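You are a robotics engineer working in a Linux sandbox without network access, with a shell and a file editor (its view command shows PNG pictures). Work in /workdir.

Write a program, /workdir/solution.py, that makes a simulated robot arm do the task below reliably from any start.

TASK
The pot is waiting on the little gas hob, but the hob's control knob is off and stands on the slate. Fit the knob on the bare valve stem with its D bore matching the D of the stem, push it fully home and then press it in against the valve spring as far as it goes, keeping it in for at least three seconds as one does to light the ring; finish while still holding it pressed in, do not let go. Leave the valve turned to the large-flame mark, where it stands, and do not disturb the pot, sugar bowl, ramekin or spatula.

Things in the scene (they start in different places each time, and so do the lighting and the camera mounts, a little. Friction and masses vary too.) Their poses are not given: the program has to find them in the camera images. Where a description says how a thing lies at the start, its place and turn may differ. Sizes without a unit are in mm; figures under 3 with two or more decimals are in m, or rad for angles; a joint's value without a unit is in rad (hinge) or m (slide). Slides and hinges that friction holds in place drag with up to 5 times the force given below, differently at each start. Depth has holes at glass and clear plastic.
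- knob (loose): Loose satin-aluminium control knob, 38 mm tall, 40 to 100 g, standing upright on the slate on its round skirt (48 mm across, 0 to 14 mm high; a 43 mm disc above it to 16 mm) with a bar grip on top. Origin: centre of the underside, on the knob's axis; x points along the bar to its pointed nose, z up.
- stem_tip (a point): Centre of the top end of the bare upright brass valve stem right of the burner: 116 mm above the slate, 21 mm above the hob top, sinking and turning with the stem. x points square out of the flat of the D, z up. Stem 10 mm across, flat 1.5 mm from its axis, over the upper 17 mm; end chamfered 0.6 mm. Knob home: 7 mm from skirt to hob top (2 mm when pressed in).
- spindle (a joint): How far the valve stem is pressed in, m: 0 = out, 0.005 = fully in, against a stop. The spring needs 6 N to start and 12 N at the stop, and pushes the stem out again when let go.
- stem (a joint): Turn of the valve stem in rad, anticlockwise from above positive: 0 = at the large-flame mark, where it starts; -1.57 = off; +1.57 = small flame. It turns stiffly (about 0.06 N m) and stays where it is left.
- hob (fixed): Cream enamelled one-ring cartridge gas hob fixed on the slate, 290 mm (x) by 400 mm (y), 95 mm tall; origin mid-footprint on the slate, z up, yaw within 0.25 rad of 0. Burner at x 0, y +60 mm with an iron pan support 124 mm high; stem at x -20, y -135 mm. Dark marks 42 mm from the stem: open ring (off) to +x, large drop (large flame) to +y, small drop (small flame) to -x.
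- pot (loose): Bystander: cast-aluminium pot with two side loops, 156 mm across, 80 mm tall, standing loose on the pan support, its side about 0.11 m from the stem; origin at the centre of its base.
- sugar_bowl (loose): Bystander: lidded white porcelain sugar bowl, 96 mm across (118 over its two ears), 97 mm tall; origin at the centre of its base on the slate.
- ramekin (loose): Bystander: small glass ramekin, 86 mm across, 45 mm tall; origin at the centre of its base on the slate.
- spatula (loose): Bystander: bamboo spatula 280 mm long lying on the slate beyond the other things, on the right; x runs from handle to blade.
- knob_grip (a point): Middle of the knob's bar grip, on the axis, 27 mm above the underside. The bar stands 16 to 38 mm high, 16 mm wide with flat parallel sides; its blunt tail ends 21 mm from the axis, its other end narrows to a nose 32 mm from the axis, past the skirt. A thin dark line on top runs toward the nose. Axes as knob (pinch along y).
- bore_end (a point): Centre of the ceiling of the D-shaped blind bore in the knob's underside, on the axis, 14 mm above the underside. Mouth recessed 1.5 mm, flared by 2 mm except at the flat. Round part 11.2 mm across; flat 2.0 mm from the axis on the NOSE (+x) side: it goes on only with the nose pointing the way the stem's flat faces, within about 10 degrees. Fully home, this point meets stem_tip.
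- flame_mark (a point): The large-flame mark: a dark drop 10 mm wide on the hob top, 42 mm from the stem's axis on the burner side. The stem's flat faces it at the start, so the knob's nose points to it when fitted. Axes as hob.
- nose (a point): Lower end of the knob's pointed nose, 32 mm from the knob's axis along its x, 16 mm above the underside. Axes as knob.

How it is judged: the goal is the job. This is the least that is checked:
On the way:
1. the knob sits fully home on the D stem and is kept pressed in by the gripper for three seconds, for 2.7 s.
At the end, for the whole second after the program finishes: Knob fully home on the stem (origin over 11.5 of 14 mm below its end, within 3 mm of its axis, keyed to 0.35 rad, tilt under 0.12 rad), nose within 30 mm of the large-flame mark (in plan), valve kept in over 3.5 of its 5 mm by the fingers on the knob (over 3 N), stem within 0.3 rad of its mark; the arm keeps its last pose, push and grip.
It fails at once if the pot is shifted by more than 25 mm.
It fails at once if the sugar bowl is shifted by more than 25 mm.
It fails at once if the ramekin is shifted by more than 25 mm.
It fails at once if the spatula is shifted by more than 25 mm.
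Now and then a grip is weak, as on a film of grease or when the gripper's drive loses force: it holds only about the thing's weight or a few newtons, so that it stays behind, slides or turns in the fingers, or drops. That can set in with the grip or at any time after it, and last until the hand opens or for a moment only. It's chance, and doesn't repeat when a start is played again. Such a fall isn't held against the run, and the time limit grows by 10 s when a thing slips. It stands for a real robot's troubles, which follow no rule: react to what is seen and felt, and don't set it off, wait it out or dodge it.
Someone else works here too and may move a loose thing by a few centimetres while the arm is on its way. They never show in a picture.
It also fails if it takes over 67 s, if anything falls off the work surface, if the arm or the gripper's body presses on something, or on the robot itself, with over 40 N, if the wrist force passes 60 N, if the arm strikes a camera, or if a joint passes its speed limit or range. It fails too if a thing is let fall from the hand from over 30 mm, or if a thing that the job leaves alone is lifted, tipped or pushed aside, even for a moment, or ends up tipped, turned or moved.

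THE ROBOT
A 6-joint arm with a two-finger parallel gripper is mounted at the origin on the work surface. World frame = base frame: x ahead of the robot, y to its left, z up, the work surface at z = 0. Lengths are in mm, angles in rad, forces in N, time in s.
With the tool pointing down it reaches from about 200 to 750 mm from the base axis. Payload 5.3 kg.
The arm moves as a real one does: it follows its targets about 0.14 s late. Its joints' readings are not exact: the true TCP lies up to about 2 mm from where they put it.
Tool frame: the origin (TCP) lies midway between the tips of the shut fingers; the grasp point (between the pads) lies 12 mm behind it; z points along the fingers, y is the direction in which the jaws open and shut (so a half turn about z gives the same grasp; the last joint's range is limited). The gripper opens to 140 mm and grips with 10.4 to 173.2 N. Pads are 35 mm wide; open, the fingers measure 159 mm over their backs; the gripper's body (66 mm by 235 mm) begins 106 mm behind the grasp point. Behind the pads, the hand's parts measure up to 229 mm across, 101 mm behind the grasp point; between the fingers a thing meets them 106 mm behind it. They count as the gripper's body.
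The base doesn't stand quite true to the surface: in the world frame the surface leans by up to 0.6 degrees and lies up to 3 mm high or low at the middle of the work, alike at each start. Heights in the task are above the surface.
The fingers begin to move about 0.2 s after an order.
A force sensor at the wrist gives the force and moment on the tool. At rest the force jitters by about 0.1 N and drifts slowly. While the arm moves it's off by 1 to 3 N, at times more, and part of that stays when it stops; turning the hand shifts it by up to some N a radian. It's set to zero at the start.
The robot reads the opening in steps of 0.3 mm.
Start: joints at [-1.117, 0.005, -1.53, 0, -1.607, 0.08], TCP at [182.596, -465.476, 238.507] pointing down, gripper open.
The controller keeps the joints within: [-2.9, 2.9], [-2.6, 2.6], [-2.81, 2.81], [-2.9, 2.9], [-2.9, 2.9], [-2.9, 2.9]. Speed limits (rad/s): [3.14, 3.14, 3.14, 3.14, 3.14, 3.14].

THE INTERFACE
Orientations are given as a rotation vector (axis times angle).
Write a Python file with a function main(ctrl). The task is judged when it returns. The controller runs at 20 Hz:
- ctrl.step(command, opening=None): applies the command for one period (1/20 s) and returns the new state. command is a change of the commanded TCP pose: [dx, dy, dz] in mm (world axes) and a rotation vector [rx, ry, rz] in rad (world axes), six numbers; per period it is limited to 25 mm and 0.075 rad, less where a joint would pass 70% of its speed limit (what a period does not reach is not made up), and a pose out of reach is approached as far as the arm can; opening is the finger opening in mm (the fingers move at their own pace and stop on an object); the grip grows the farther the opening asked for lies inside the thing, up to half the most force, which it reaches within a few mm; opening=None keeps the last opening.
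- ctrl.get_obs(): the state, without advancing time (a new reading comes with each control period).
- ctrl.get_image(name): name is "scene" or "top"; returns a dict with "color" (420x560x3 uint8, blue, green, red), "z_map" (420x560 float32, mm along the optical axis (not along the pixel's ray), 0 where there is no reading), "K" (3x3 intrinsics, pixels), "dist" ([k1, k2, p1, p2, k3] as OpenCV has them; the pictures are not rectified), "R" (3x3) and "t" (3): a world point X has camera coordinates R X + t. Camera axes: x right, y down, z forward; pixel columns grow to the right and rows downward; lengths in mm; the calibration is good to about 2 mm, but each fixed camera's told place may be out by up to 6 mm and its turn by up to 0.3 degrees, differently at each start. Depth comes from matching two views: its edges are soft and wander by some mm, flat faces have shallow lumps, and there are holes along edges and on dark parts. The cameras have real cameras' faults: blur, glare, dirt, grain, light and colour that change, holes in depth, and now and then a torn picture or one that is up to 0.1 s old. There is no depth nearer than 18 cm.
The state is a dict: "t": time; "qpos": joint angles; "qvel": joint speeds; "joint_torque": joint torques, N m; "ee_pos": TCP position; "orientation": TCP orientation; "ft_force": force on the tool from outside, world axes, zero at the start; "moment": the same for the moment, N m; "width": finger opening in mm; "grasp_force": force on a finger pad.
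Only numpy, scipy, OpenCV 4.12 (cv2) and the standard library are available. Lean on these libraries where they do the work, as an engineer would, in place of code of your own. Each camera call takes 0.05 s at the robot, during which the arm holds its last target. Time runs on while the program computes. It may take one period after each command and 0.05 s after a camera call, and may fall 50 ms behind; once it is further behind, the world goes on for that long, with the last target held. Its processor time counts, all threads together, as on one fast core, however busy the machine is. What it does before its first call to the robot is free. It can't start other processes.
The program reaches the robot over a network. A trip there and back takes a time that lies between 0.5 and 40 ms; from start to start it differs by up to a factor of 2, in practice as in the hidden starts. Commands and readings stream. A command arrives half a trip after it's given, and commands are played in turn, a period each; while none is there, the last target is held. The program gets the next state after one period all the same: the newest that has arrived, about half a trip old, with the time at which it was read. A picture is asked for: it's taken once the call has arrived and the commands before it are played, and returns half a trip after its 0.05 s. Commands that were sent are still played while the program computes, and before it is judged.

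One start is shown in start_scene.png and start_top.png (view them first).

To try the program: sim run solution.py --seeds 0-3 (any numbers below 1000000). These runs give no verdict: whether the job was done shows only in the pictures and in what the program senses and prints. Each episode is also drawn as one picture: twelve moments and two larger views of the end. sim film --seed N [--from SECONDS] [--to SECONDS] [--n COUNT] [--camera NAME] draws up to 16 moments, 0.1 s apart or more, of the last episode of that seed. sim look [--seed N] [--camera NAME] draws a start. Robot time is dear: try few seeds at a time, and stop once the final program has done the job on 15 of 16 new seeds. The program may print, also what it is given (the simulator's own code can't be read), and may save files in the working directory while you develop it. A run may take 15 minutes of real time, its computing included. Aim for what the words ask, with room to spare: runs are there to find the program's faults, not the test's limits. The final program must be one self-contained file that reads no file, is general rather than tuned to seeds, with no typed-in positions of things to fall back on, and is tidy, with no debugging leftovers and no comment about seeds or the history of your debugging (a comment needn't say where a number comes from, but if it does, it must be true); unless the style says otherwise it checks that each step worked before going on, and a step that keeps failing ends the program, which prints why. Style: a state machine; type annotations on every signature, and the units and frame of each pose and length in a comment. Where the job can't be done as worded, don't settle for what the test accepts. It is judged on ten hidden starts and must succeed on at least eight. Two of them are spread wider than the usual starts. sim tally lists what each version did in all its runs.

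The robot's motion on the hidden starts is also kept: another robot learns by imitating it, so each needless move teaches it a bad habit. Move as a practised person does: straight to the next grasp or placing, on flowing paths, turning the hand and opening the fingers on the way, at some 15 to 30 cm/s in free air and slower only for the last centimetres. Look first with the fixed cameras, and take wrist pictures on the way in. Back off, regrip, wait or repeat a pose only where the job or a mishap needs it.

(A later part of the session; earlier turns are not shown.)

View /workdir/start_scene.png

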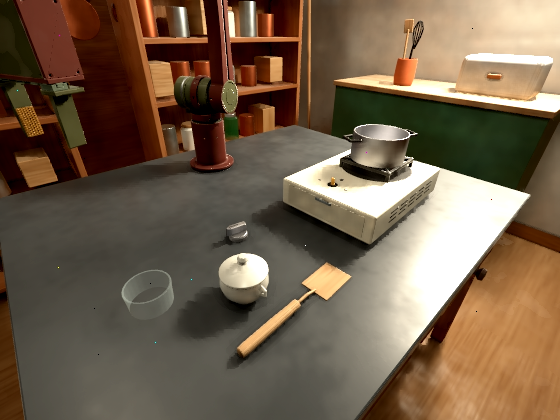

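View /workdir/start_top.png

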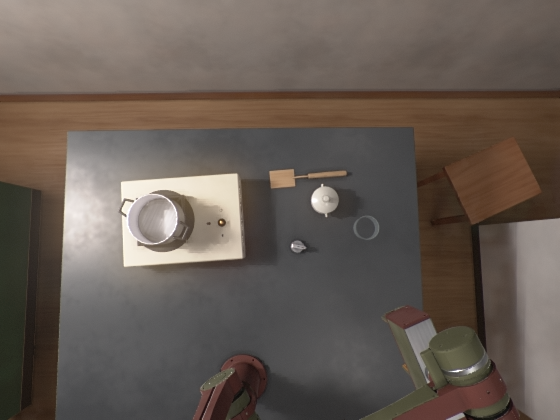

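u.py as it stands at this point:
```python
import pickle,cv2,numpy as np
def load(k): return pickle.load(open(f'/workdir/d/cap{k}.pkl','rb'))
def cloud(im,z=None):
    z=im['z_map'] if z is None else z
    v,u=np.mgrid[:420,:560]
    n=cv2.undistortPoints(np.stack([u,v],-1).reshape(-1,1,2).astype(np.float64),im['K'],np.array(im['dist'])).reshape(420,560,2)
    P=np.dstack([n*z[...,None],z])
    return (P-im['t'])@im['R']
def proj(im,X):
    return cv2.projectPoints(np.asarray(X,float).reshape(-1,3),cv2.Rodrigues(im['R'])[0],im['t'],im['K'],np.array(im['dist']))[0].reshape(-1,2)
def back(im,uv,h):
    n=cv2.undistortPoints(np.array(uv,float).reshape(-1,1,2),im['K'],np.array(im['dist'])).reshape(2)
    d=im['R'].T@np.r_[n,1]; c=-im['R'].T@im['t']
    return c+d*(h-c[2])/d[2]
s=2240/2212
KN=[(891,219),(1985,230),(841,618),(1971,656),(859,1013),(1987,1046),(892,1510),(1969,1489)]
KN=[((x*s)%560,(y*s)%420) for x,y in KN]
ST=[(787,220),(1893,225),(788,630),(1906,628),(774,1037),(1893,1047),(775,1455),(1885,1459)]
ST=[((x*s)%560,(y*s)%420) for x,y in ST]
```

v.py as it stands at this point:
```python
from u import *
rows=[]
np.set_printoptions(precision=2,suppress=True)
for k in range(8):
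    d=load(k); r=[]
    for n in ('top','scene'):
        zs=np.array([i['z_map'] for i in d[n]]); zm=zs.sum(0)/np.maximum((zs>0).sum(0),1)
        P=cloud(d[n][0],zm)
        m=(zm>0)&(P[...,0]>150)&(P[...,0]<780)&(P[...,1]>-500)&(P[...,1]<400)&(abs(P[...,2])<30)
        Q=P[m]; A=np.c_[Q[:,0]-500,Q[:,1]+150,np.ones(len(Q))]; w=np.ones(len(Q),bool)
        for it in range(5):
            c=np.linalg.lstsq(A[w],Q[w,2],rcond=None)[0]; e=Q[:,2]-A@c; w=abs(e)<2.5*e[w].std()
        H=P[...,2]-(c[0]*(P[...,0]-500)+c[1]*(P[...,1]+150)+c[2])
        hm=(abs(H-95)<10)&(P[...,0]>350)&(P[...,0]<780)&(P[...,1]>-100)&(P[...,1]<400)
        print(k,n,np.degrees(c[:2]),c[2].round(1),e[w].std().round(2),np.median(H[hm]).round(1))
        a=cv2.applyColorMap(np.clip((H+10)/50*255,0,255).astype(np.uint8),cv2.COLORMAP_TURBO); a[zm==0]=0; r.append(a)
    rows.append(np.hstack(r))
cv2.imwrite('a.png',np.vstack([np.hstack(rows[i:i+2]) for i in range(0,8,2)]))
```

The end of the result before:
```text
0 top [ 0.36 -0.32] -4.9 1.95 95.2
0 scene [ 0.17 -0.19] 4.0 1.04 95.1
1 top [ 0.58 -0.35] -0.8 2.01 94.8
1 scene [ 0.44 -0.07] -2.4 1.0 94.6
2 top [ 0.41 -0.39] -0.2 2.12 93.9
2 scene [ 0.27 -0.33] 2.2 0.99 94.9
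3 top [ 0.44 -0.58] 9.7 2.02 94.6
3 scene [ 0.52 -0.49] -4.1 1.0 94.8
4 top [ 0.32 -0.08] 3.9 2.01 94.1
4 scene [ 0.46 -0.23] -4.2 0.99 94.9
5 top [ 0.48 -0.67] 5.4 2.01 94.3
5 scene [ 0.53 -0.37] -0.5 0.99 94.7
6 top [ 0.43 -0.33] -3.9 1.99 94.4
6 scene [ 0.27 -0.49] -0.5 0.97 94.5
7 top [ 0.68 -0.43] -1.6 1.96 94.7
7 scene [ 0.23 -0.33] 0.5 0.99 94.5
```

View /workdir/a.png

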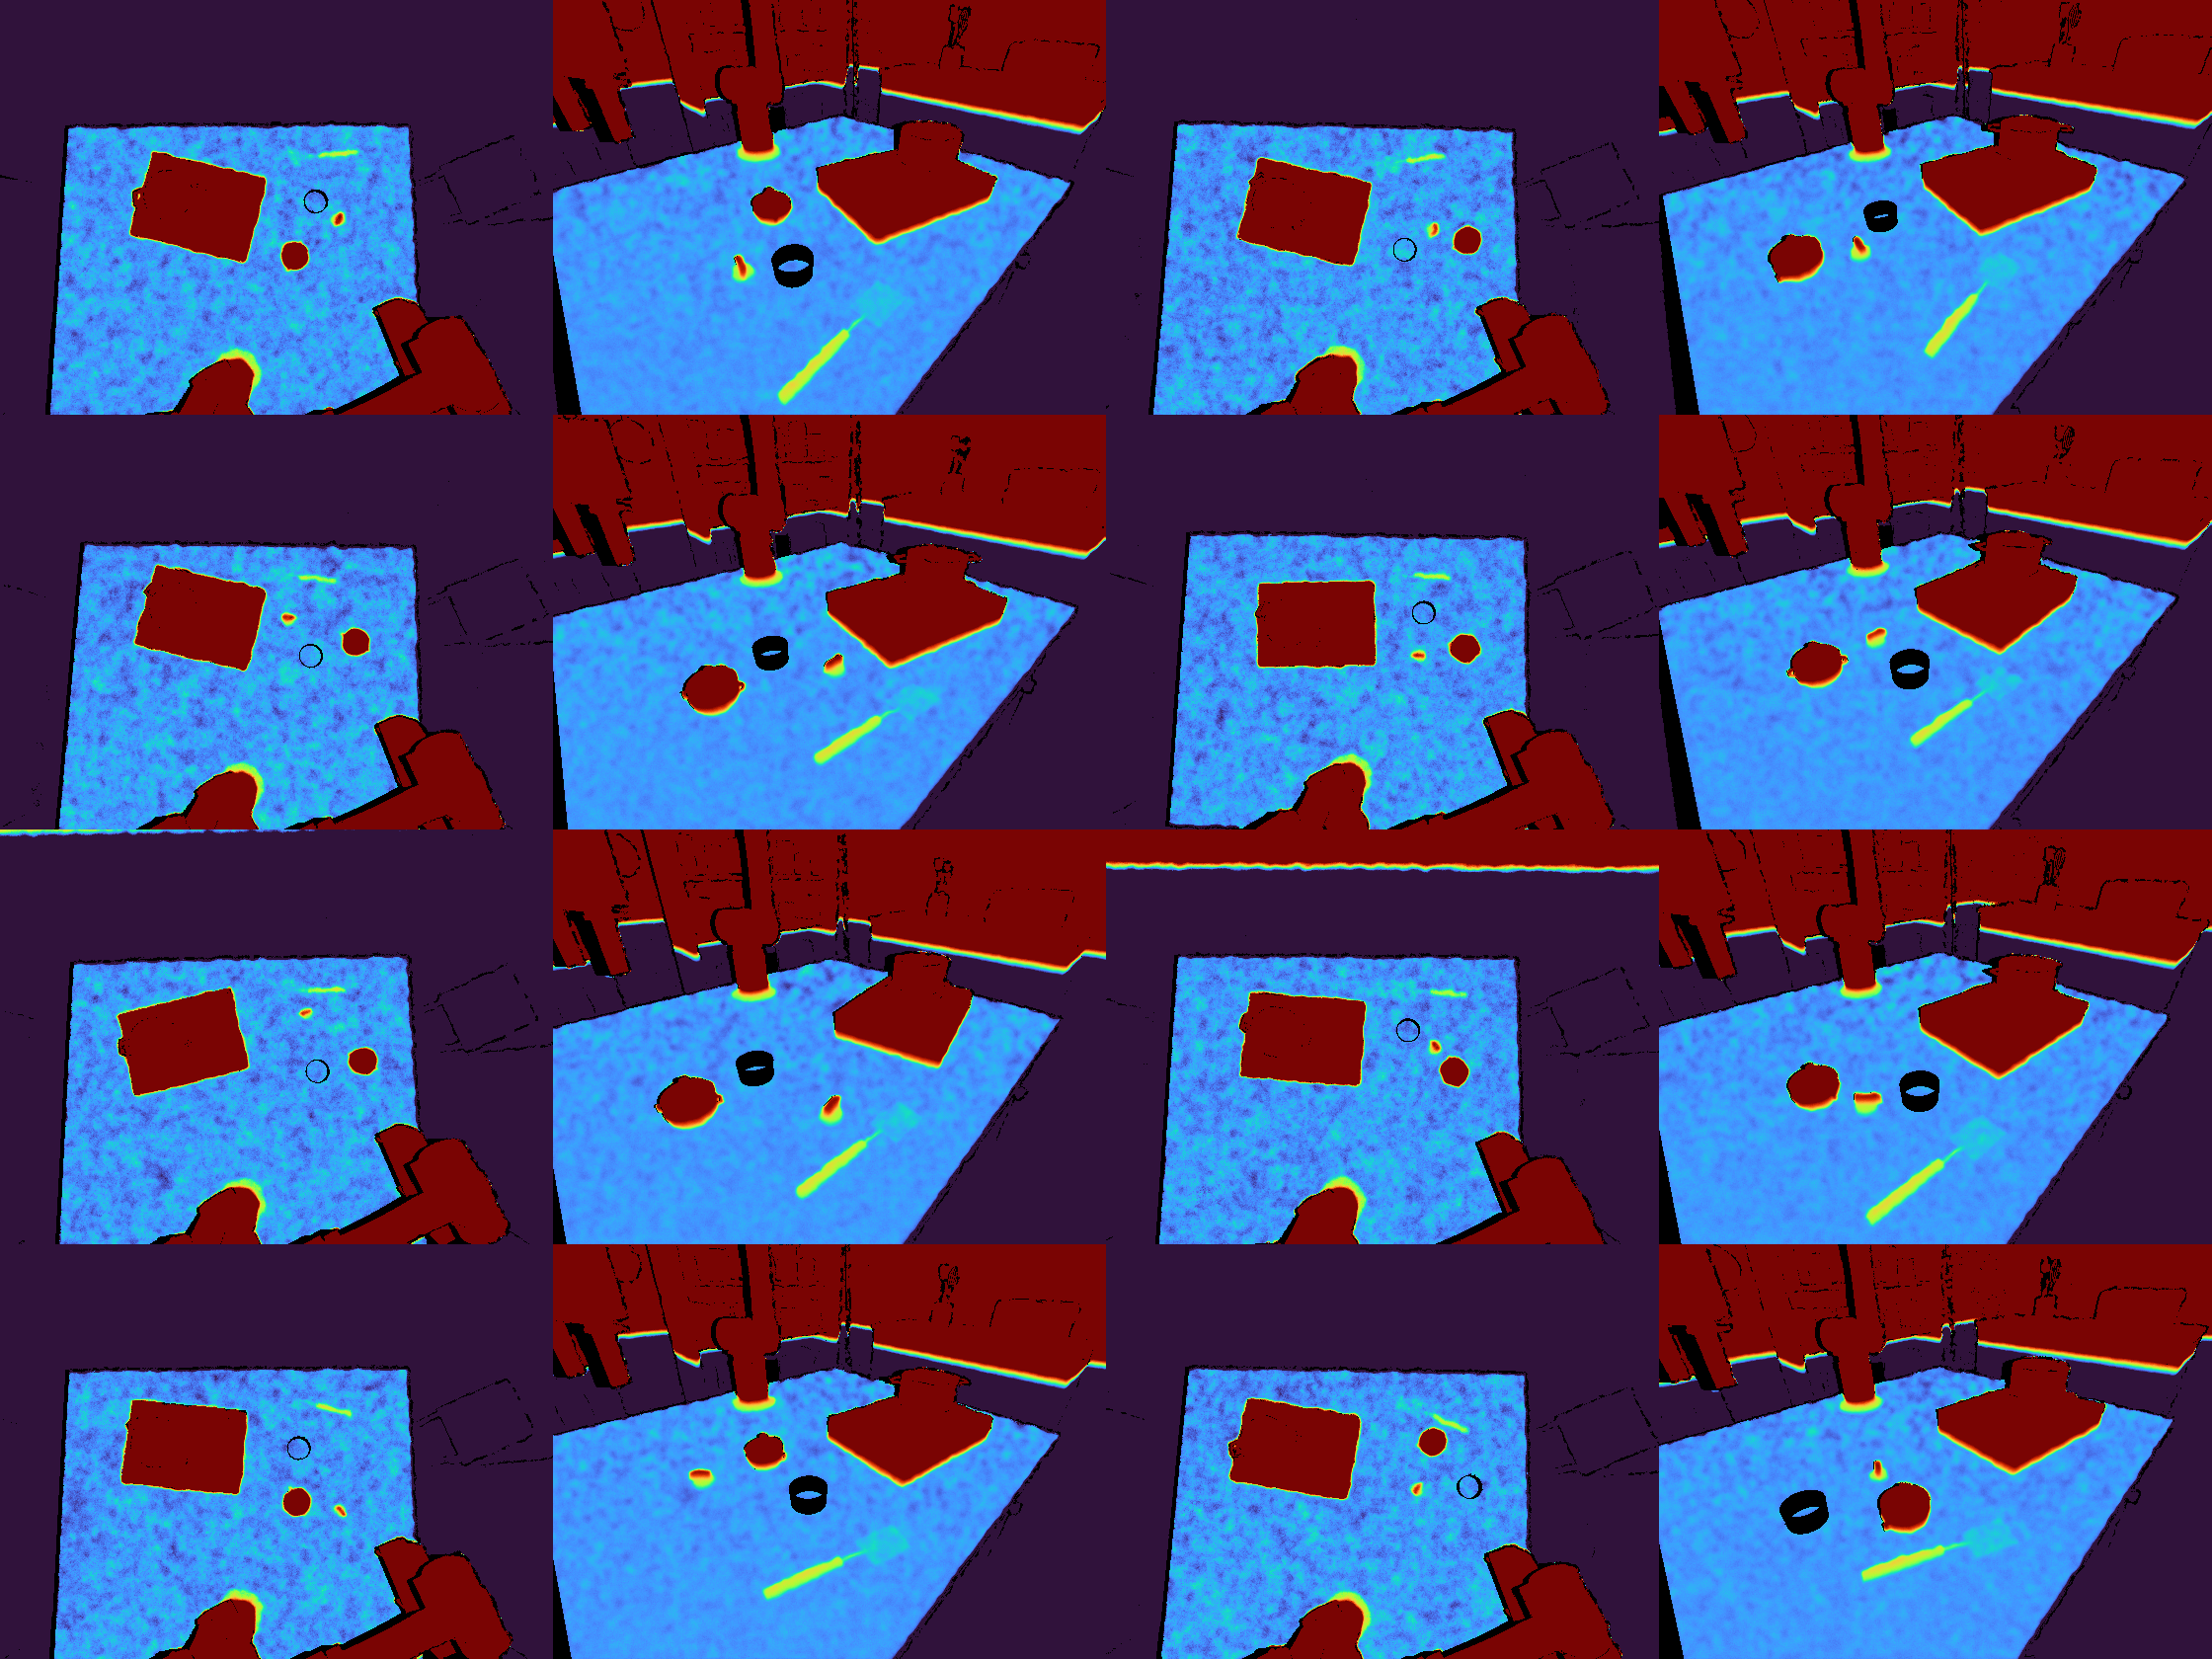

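```bash
cd /workdir; cat > per.py <<'E'
import numpy as np, cv2
from scipy.spatial.transform import Rotation as Rot
from scipy.optimize import least_squares, minimize
from scipy import ndimage
SLATE_R=Rot.from_rotvec([-0.0066,-0.0072,0]).as_matrix()
SLATE_T=np.array([500.,-150.,0.2])-SLATE_R@np.array([500.,-150.,0.])
class Camera:
    def __init__(s,im):
        s.K=im['K']; s.dist=np.asarray(im['dist'],float)
        s.R=im['R']@SLATE_R; s.c=SLATE_R.T@(-im['R'].T@im['t']-SLATE_T)
        h,w=im['z_map'].shape
        cv=cv2.initInverseRectificationMap(s.K,s.dist,None,np.eye(3),(w,h),cv2.CV_32FC1)
        s.n=np.dstack([cv[0],cv[1],np.ones((h,w),np.float32)])
        z=im['z_map'][::4,::4]; P=(s.n[::4,::4]*z[...,None])[z>0]@s.R+s.c
        P=P[(P[:,0]>150)&(P[:,0]<780)&(abs(P[:,1]+50)<450)&(abs(P[:,2])<30)]
        A=np.c_[P[:,:2]-s.c[:2],np.ones(len(P))]; k=np.ones(len(P),bool)
        for _ in range(4):
            c=np.linalg.lstsq(A[k],P[k,2],rcond=None)[0]; e=P[:,2]-A@c; k=abs(e)<2.5*e[k].std()
        s.R=s.R@Rot.from_rotvec([-c[1],c[0],0]).as_matrix().T; s.c=s.c-[0,0,c[2]]
        s.rays=s.n@s.R.astype(np.float32)
    def project(s,X):
        return cv2.projectPoints(np.asarray(X,float).reshape(-1,3),cv2.Rodrigues(s.R)[0],-s.R@s.c,s.K,s.dist)[0].reshape(-1,2)
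    def back(s,uv,h):
        d=np.r_[cv2.undistortPoints(np.array(uv,float).reshape(1,1,2),s.K,s.dist).ravel(),1]@s.R
        return s.c+d*(h-s.c[2])/d[2]
def merge(ims):
    zs=np.array([i['z_map'] for i in ims]); 
    return np.mean([i['color'] for i in ims],0).astype(np.float32),(zs.sum(0)/np.maximum((zs>0).sum(0),1)).astype(np.float32)
BAR=np.array([[-21,-8],[14,-8],[32,-1.5],[32,1.5],[14,8],[-21,8]],float)
def planes(B):
    e=np.roll(B,-1,0)-B; n=np.c_[e[:,1],-e[:,0]]; n/=np.linalg.norm(n,axis=1)[:,None]
    return np.r_[np.c_[n,np.zeros(len(n))],[[0,0,1],[0,0,-1]]].astype(np.float32),np.r_[(n*B).sum(1),38,-16].astype(np.float32)
BN,BD=planes(BAR)
def cast(c,rays,pose):
    x,y,z,a=pose; Rz=np.array([[np.cos(a),-np.sin(a),0],[np.sin(a),np.cos(a),0],[0,0,1]],np.float32)
    o=((c-[x,y,z])@Rz).astype(np.float32); d=Rz.T@rays   # 3xN
    dn=BN@d; t=(BD-BN@o)[:,None]/dn
    tin=np.where(dn<0,t,-np.inf); lab=tin.argmax(0); tin=tin.max(0); tout=np.where(dn>0,t,np.inf).min(0)
    T=np.where(tin<tout,tin,np.inf); lab=np.where(tin<tout,lab+1,0)
    A=d[0]**2+d[1]**2; tm=-(o[0]*d[0]+o[1]*d[1])/A
    r2=(o[0]+tm*d[0])**2+(o[1]+tm*d[1])**2
    half=np.sqrt(np.maximum(24**2-r2,0)/A); tt=(15-o[2])/d[2]; tb=-o[2]/d[2]
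    ti=np.maximum(tm-half,tt); hit=(ti<np.minimum(tm+half,tb))&(ti<T)
    left=(o[1]+ti*d[1])>0
    lab=np.where(hit,np.where(ti==tt,8+left,10),lab)
    return np.where(hit,ti,T),lab
E
cat > v.py <<'E'
from u import *
from per import *
import time
np.set_printoptions(precision=2,suppress=True,linewidth=200)
Y0=[-15,175,-90,90,100,42,-135,-30]
rows=[]
for k in range(8):
    d=load(k); out=[]; r=[]
    for n in ('top','scene'):
        t0=time.time(); cam=Camera(d[n][0]); col,z=merge(d[n][:3]); t1=time.time()-t0
        if n=='top': X=cam.back(KN[k],20)
        u,v=np.round(cam.project(X)[0]).astype(int); w=16 if n=='top' else 24
        sl=np.s_[v-w:v+w,u-w:u+w]
        rays=cv2.resize(cam.rays[sl],None,fx=2,fy=2).reshape(-1,3).T.copy()
        floor=-cam.c[2]/rays[2]; zz=z[sl]; ok=(zz>0)&(cam.c[2]+zz*cam.rays[sl][...,2]<55)
        g=col[sl].mean(2)
        def dren(p,sig):
            T,lab=cast(cam.c,rays,(p[0],p[1],0,p[2]))
            return cv2.GaussianBlur(cv2.resize(np.minimum(T,floor).reshape(4*w,4*w).astype(np.float32),(2*w,2*w),interpolation=cv2.INTER_AREA),(0,0),sig)
        def dres(p,sig=1.4):
            e=(dren(p,sig)-zz)[ok]; return (e-np.median(e))/3
        def cren(p):
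            T,lab=cast(cam.c,rays,(p[0],p[1],0,p[2]))
            M=(lab[:,None]==np.arange(11)).astype(np.float32).reshape(4*w,4*w,11)
            M=cv2.GaussianBlur(M.reshape(2*w,2,2*w,2,11).mean((1,3)),(0,0),.6).reshape(-1,11)
            b=np.linalg.solve(M.T@M+.3*np.eye(11),M.T@g.ravel()+.3*g.mean())
            return M@b
        def cres(p): return (cren(p)-g.ravel())/8
        for f in (dres,cres):
            rr=[]
            for fl in (0,np.pi):
                p0=np.array([X[0],X[1],np.radians(Y0[k])+fl]) if f is dres else np.r_[pb[:2],np.radians(Y0[k])+fl]
                cost=lambda p: np.log1p(f(p)**2/4).sum()*4
                o=minimize(cost,p0,method='Nelder-Mead',options=dict(initial_simplex=p0+np.r_[[[0,0,0]],np.diag([4,4,.2])],xatol=.1,fatol=.5))
                rr.append(o)
            if f is dres: pb=rr[0].x
            print(k,n,f.__name__,rr[0].x[:2],np.degrees(rr[0].x[2]).round(1),round(rr[0].fun),round(rr[1].fun),rr[0].nfev, [round(np.log1p(dres(pb,s)**2/4).sum()*4) for s in (.7,1,1.4,1.8,2.2)] if f is dres else '')
            if f is dres:
                fl_=-cam.c[2]/cam.rays[sl][...,2]
                ims=[(fl_-zz)*3*ok+20,(fl_-dren(pb,1.4))*3+20]
            else: ims=[g,cren(rr[0].x).reshape(g.shape)]
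            r+=[cv2.resize(np.clip(a,0,255).astype(np.uint8),(240,240),interpolation=cv2.INTER_NEAREST) for a in ims]
    rows.append(np.hstack(r))
print(t1)
cv2.imwrite('a.png',np.vstack(rows))
E
python3 v.py
```

View /workdir/a.png

```text
0 top dres [ 539.92 -361.62] -22.7 735 747 73 [816, 749, 735, 812, 935]
0 top cres [ 534.56 -361.81] -14.9 1839 2045 90 
0 scene dres [ 531.36 -364.99] -17.1 1249 1441 93 [1424, 1298, 1249, 1341, 1565]
0 scene cres [ 534.1  -365.36] -17.4 4959 5316 75 
1 top dres [ 505.91 -326.52] 159.6 577 647 68 [726, 636, 577, 591, 661]
1 top cres [ 503.82 -322.85] 167.0 1531 1605 80 
1 scene dres [ 502.06 -325.03] 169.3 1025 1136 66 [1006, 910, 1025, 1353, 1777]
1 scene cres [ 505.01 -325.96] 165.6 3983 4180 78 
2 top dres [ 600.38 -159.57] -89.4 747 836 71 [849, 764, 747, 825, 953]
2 top cres [ 600.23 -159.32] -89.2 1977 2104 58 
2 scene dres [ 601.87 -159.96] -85.1 921 1243 77 [866, 775, 921, 1283, 1755]
2 scene cres [ 605.46 -162.91] -90.0 7436 7370 78 
3 top dres [ 443.13 -242.02] 86.8 521 593 57 [686, 574, 521, 563, 652]
3 top cres [ 440.58 -243.7 ] 91.9 2206 2326 61 
3 scene dres [ 442.6  -245.36] 91.2 1532 1733 70 [1436, 1394, 1532, 1906, 2408]
3 scene cres [ 444.31 -246.75] 94.1 4355 4394 48 
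4 top dres [ 668.91 -239.33] 109.4 756 794 77 [889, 812, 756, 761, 826]
4 top cres [ 668.78 -242.12] 99.5 1694 1764 87 
4 scene dres [ 676.79 -247.91] 102.9 1406 1418 92 [1394, 1341, 1406, 1638, 2002]
4 scene cres [ 677.76 -251.89] 103.0 4706 4877 75 
5 top dres [ 547.95 -326.36] 29.2 879 955 68 [978, 907, 879, 936, 1054]
5 top cres [ 551.03 -323.2 ] 54.6 2326 2502 78 
5 scene dres [ 555.21 -329.3 ] 47.6 867 1832 79 [965, 815, 867, 1185, 1655]
5 scene cres [ 556.47 -329.34] 49.9 6913 7198 91 
6 top dres [ 354.78 -362.36] -139.8 608 609 52 [707, 638, 608, 650, 734]
6 top cres [ 358.7  -358.83] -137.6 1425 1456 91 
6 scene dres [ 364.25 -362.6 ] -135.7 1591 1832 79 [1727, 1592, 1591, 1806, 2176]
6 scene cres [ 367.39 -361.41] -130.8 4631 5108 58 
7 top dres [ 440.32 -238.54] -33.9 731 837 53 [881, 792, 731, 747, 825]
7 top cres [ 437.78 -235.14] -34.0 1759 1911 84 
7 scene dres [ 449.78 -236.03] -33.9 1656 1861 81 [1543, 1495, 1656, 2039, 2533]
7 scene cres [ 451.59 -236.12] -34.2 4016 4124 84 
0.039556026458740234
```

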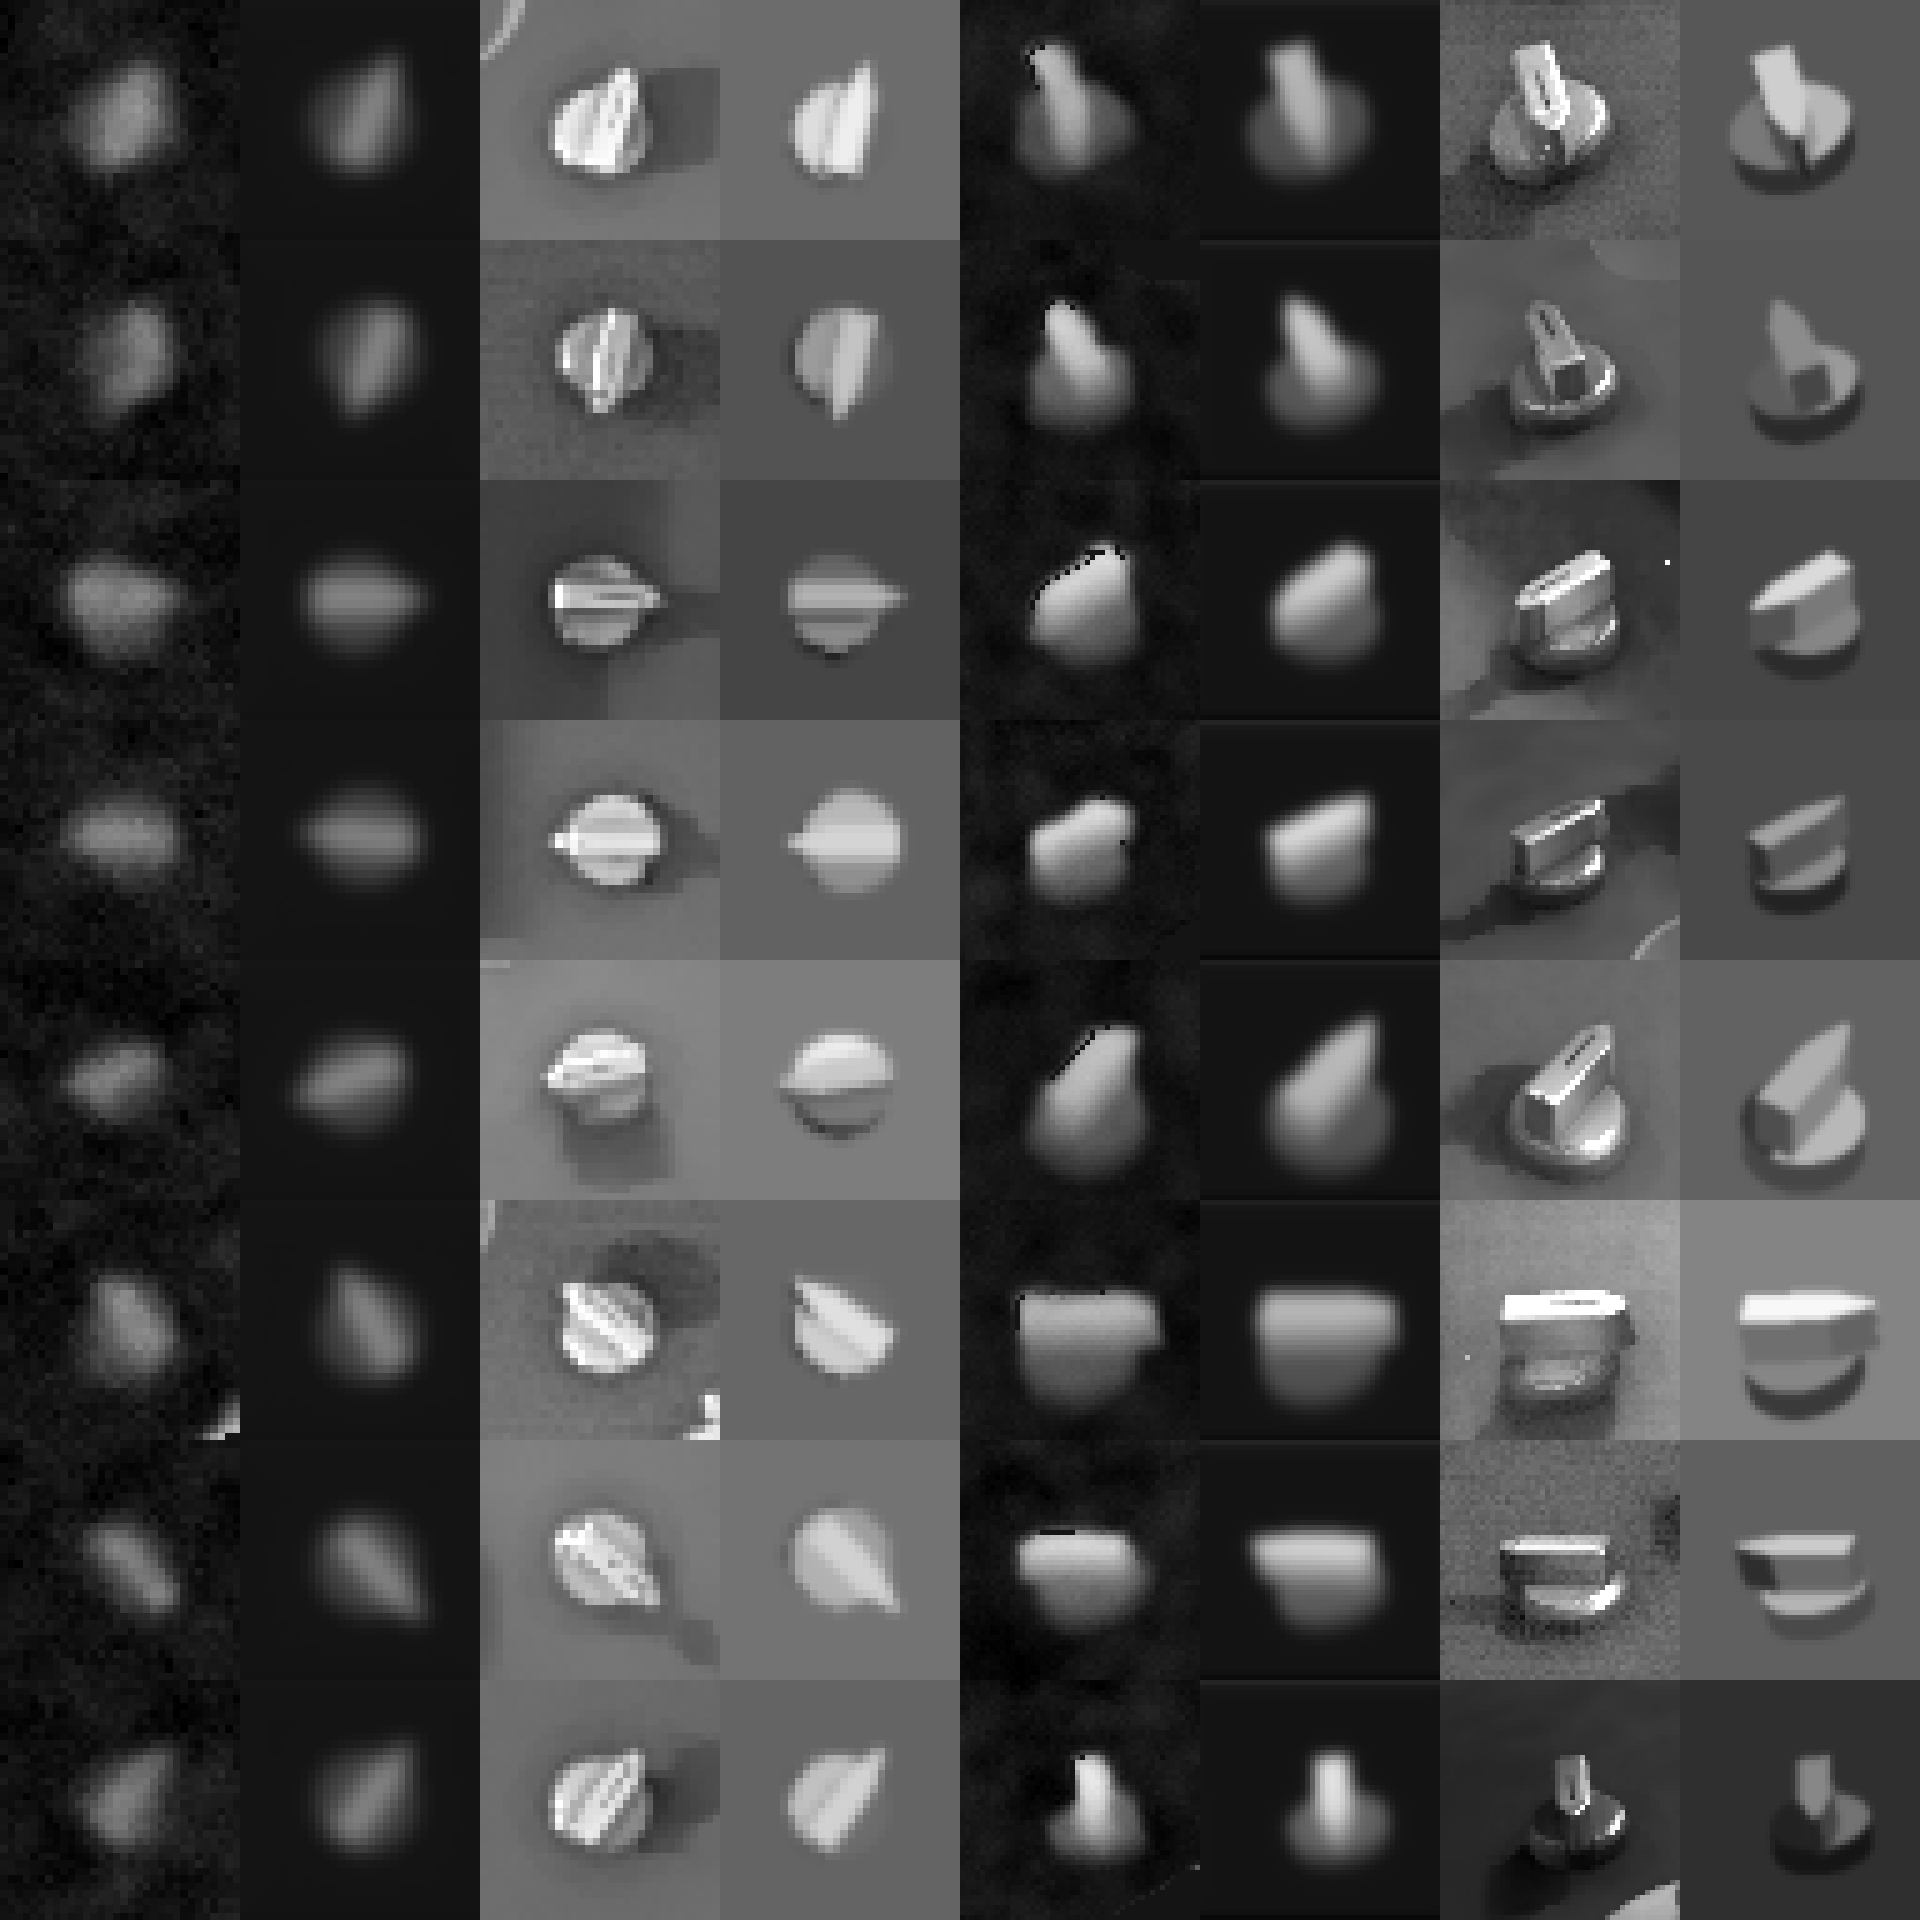

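```bash
cd /workdir; cat per.py > ex1.py; cat >> ex1.py <<'E'
import pickle
def main(ctrl):
    o=ctrl.get_obs(); log=[]; pics={}
    st={'p':SLATE_R.T@(o['ee_pos']-SLATE_T),'R':Rot.from_rotvec(o['orientation']),'a':o['qpos'][0]-o['qpos'][5]}
    def step(p,a,w=None,tag=''):
        R=Rot.from_matrix(SLATE_R)*Rot.from_euler('xz',[np.pi,a])
        o=ctrl.step(np.r_[SLATE_R@(p-st['p']),(R*st['R'].inv()).as_rotvec()],w)
        st.update(p=np.array(p),R=R,a=a); log.append((tag,np.r_[p,a],o)); return o
    def go(p,a,T,w=None,tag=''):
        p0,a0=st['p'],st['a']; n=int(T*20)
        for i in range(1,n+1):
            s=i/n; s=s*s*(3-2*s); step(p0+(np.array(p)-p0)*s,a0+(a-a0)*s,w,tag)
    def snap(n):
        pics[n]=(ctrl.get_obs(),[ctrl.get_image('scene') for _ in range(2)],ctrl.get_image('top'))
    snap('start')
    k=np.array([534,-363]); a=np.radians(-16)
    go([*k,110],a,2.2,44,'app'); go(st['p'],a,.3); snap('h110')
    go([*k,60],a,.6); go(st['p'],a,.3); snap('h60')
    go([*k,19.5],a,.8,None,'down'); go(st['p'],a,.3); snap('h19')
    go(st['p'],a,1.,8,'close'); snap('closed')
    go([*k,160],a,1.,None,'lift'); snap('lift')
    b=np.radians(90-14); s=np.array([530,2.])
    go([*s,170],b,2,None,'carry'); go(st['p'],b,.4); snap('s170')
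    go([*s,150],b,.5); go(st['p'],b,.4); snap('s150')
    go([*s,141],b,.5); go(st['p'],b,.5,None,'rest'); snap('s141')
    f0=ctrl.get_obs()['ft_force']
    for off in ([0,0],[7,0],[0,7],[-7,0],[0,-7]):
        go([*(s+off),139],b,.4); go(st['p'],b,.4,None,'rest')
        for i in range(110):
            o=step(st['p']-[0,0,.25],b,None,f'probe{off}')
            if o['ft_force'][2]-f0[2]>9: break
        go(st['p'],b,.6,None,'hold'); snap(f'c{off}')
        go([*(s+off),139],b,.5,None,'up')
    pickle.dump((log,pics),open('/workdir/d/ex1.pkl','wb'))
E
sim run ex1.py --seeds 0; ls pics
```

```text
seed 0: stopped at 41.24 s: the program stopped with an error, or used up its computing time (41.24 s)
  peaks (forces smoothed over 0.04 s; joint_speed as a share of its limit): {'wrist_N': 9.77, 'joint_speed': 0.23}
  printed:
    Traceback (most recent call last):
      File "/workdir/ex1.py", line 80, in main
        pickle.dump((log,pics),open('/workdir/d/ex1.pkl','wb'))
        ~~~~~~~~~~~^^^^^^^^^^^^^^^^^^^^^^^^^^^^^^^^^^^^^^^^^^^^
    OSError: [Errno 27] File too large
seed 0 drawn, picture: /workdir/pics/film_9_0.png
1 run
film_9_0.png
```

View /workdir/pics/film_9_0.png

```bash
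cd /workdir; ls -l d; df -h .
```

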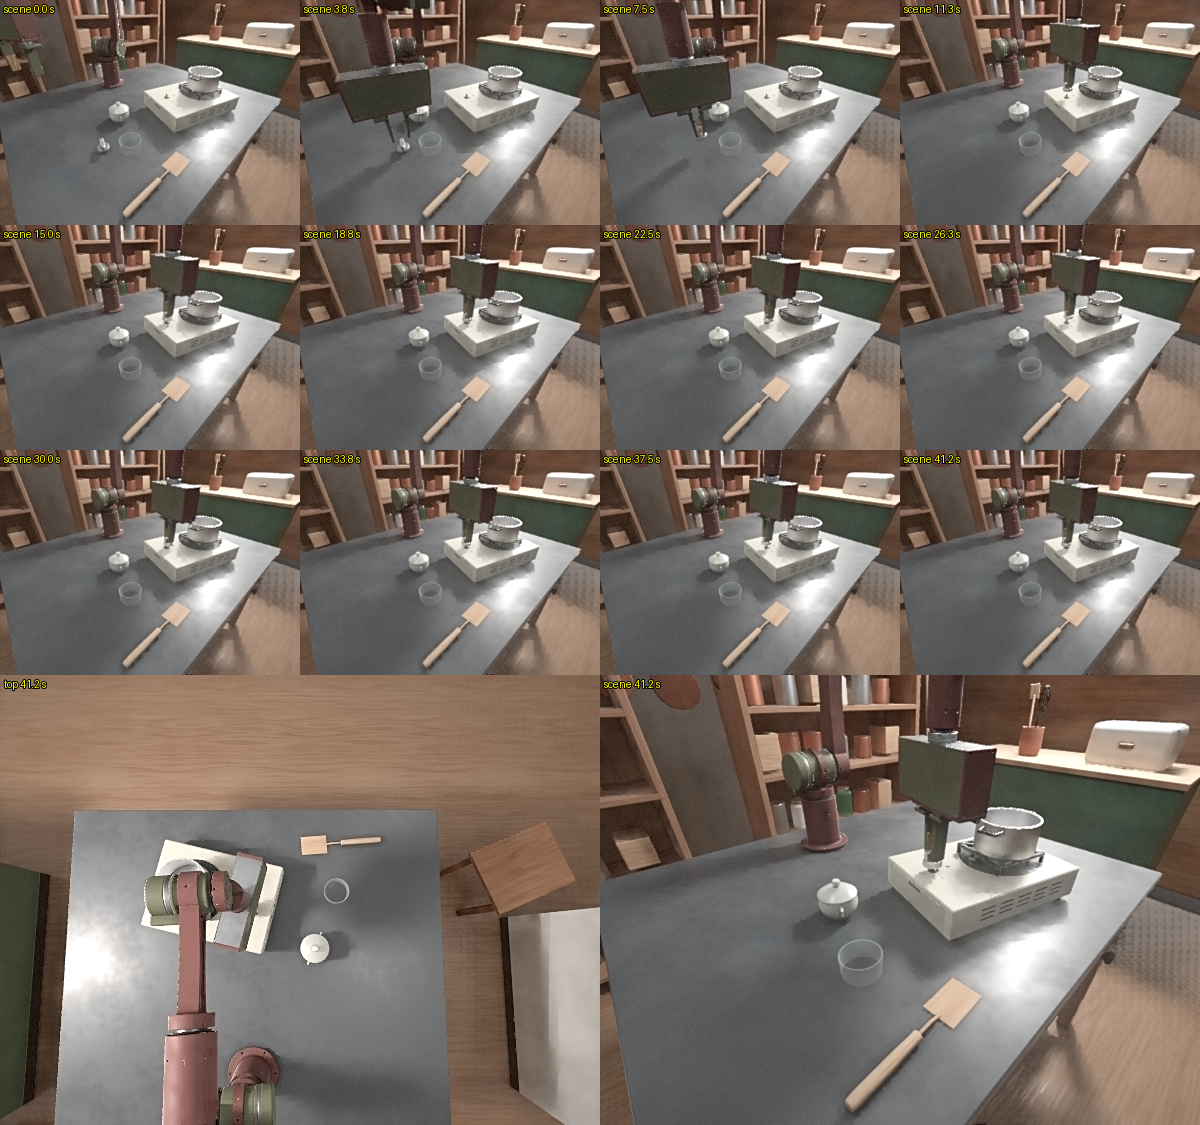

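```text
total 219936
-rw-r--r-- 1 agent agent 19762924 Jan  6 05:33 cap0.pkl
-rw-r--r-- 1 agent agent 19762924 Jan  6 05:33 cap1.pkl
-rw-r--r-- 1 agent agent 19762924 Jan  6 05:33 cap2.pkl
-rw-r--r-- 1 agent agent 19762924 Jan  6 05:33 cap3.pkl
-rw-r--r-- 1 agent agent 19762924 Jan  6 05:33 cap4.pkl
-rw-r--r-- 1 agent agent 19762924 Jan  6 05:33 cap5.pkl
-rw-r--r-- 1 agent agent 19762924 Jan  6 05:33 cap6.pkl
-rw-r--r-- 1 agent agent 19762924 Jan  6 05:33 cap7.pkl
-rw-r--r-- 1 agent agent 67108864 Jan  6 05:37 ex1.pkl
Filesystem      Size  Used Avail Use% Mounted on
/dev/vda        252G  2.0G   80G   3% /
```

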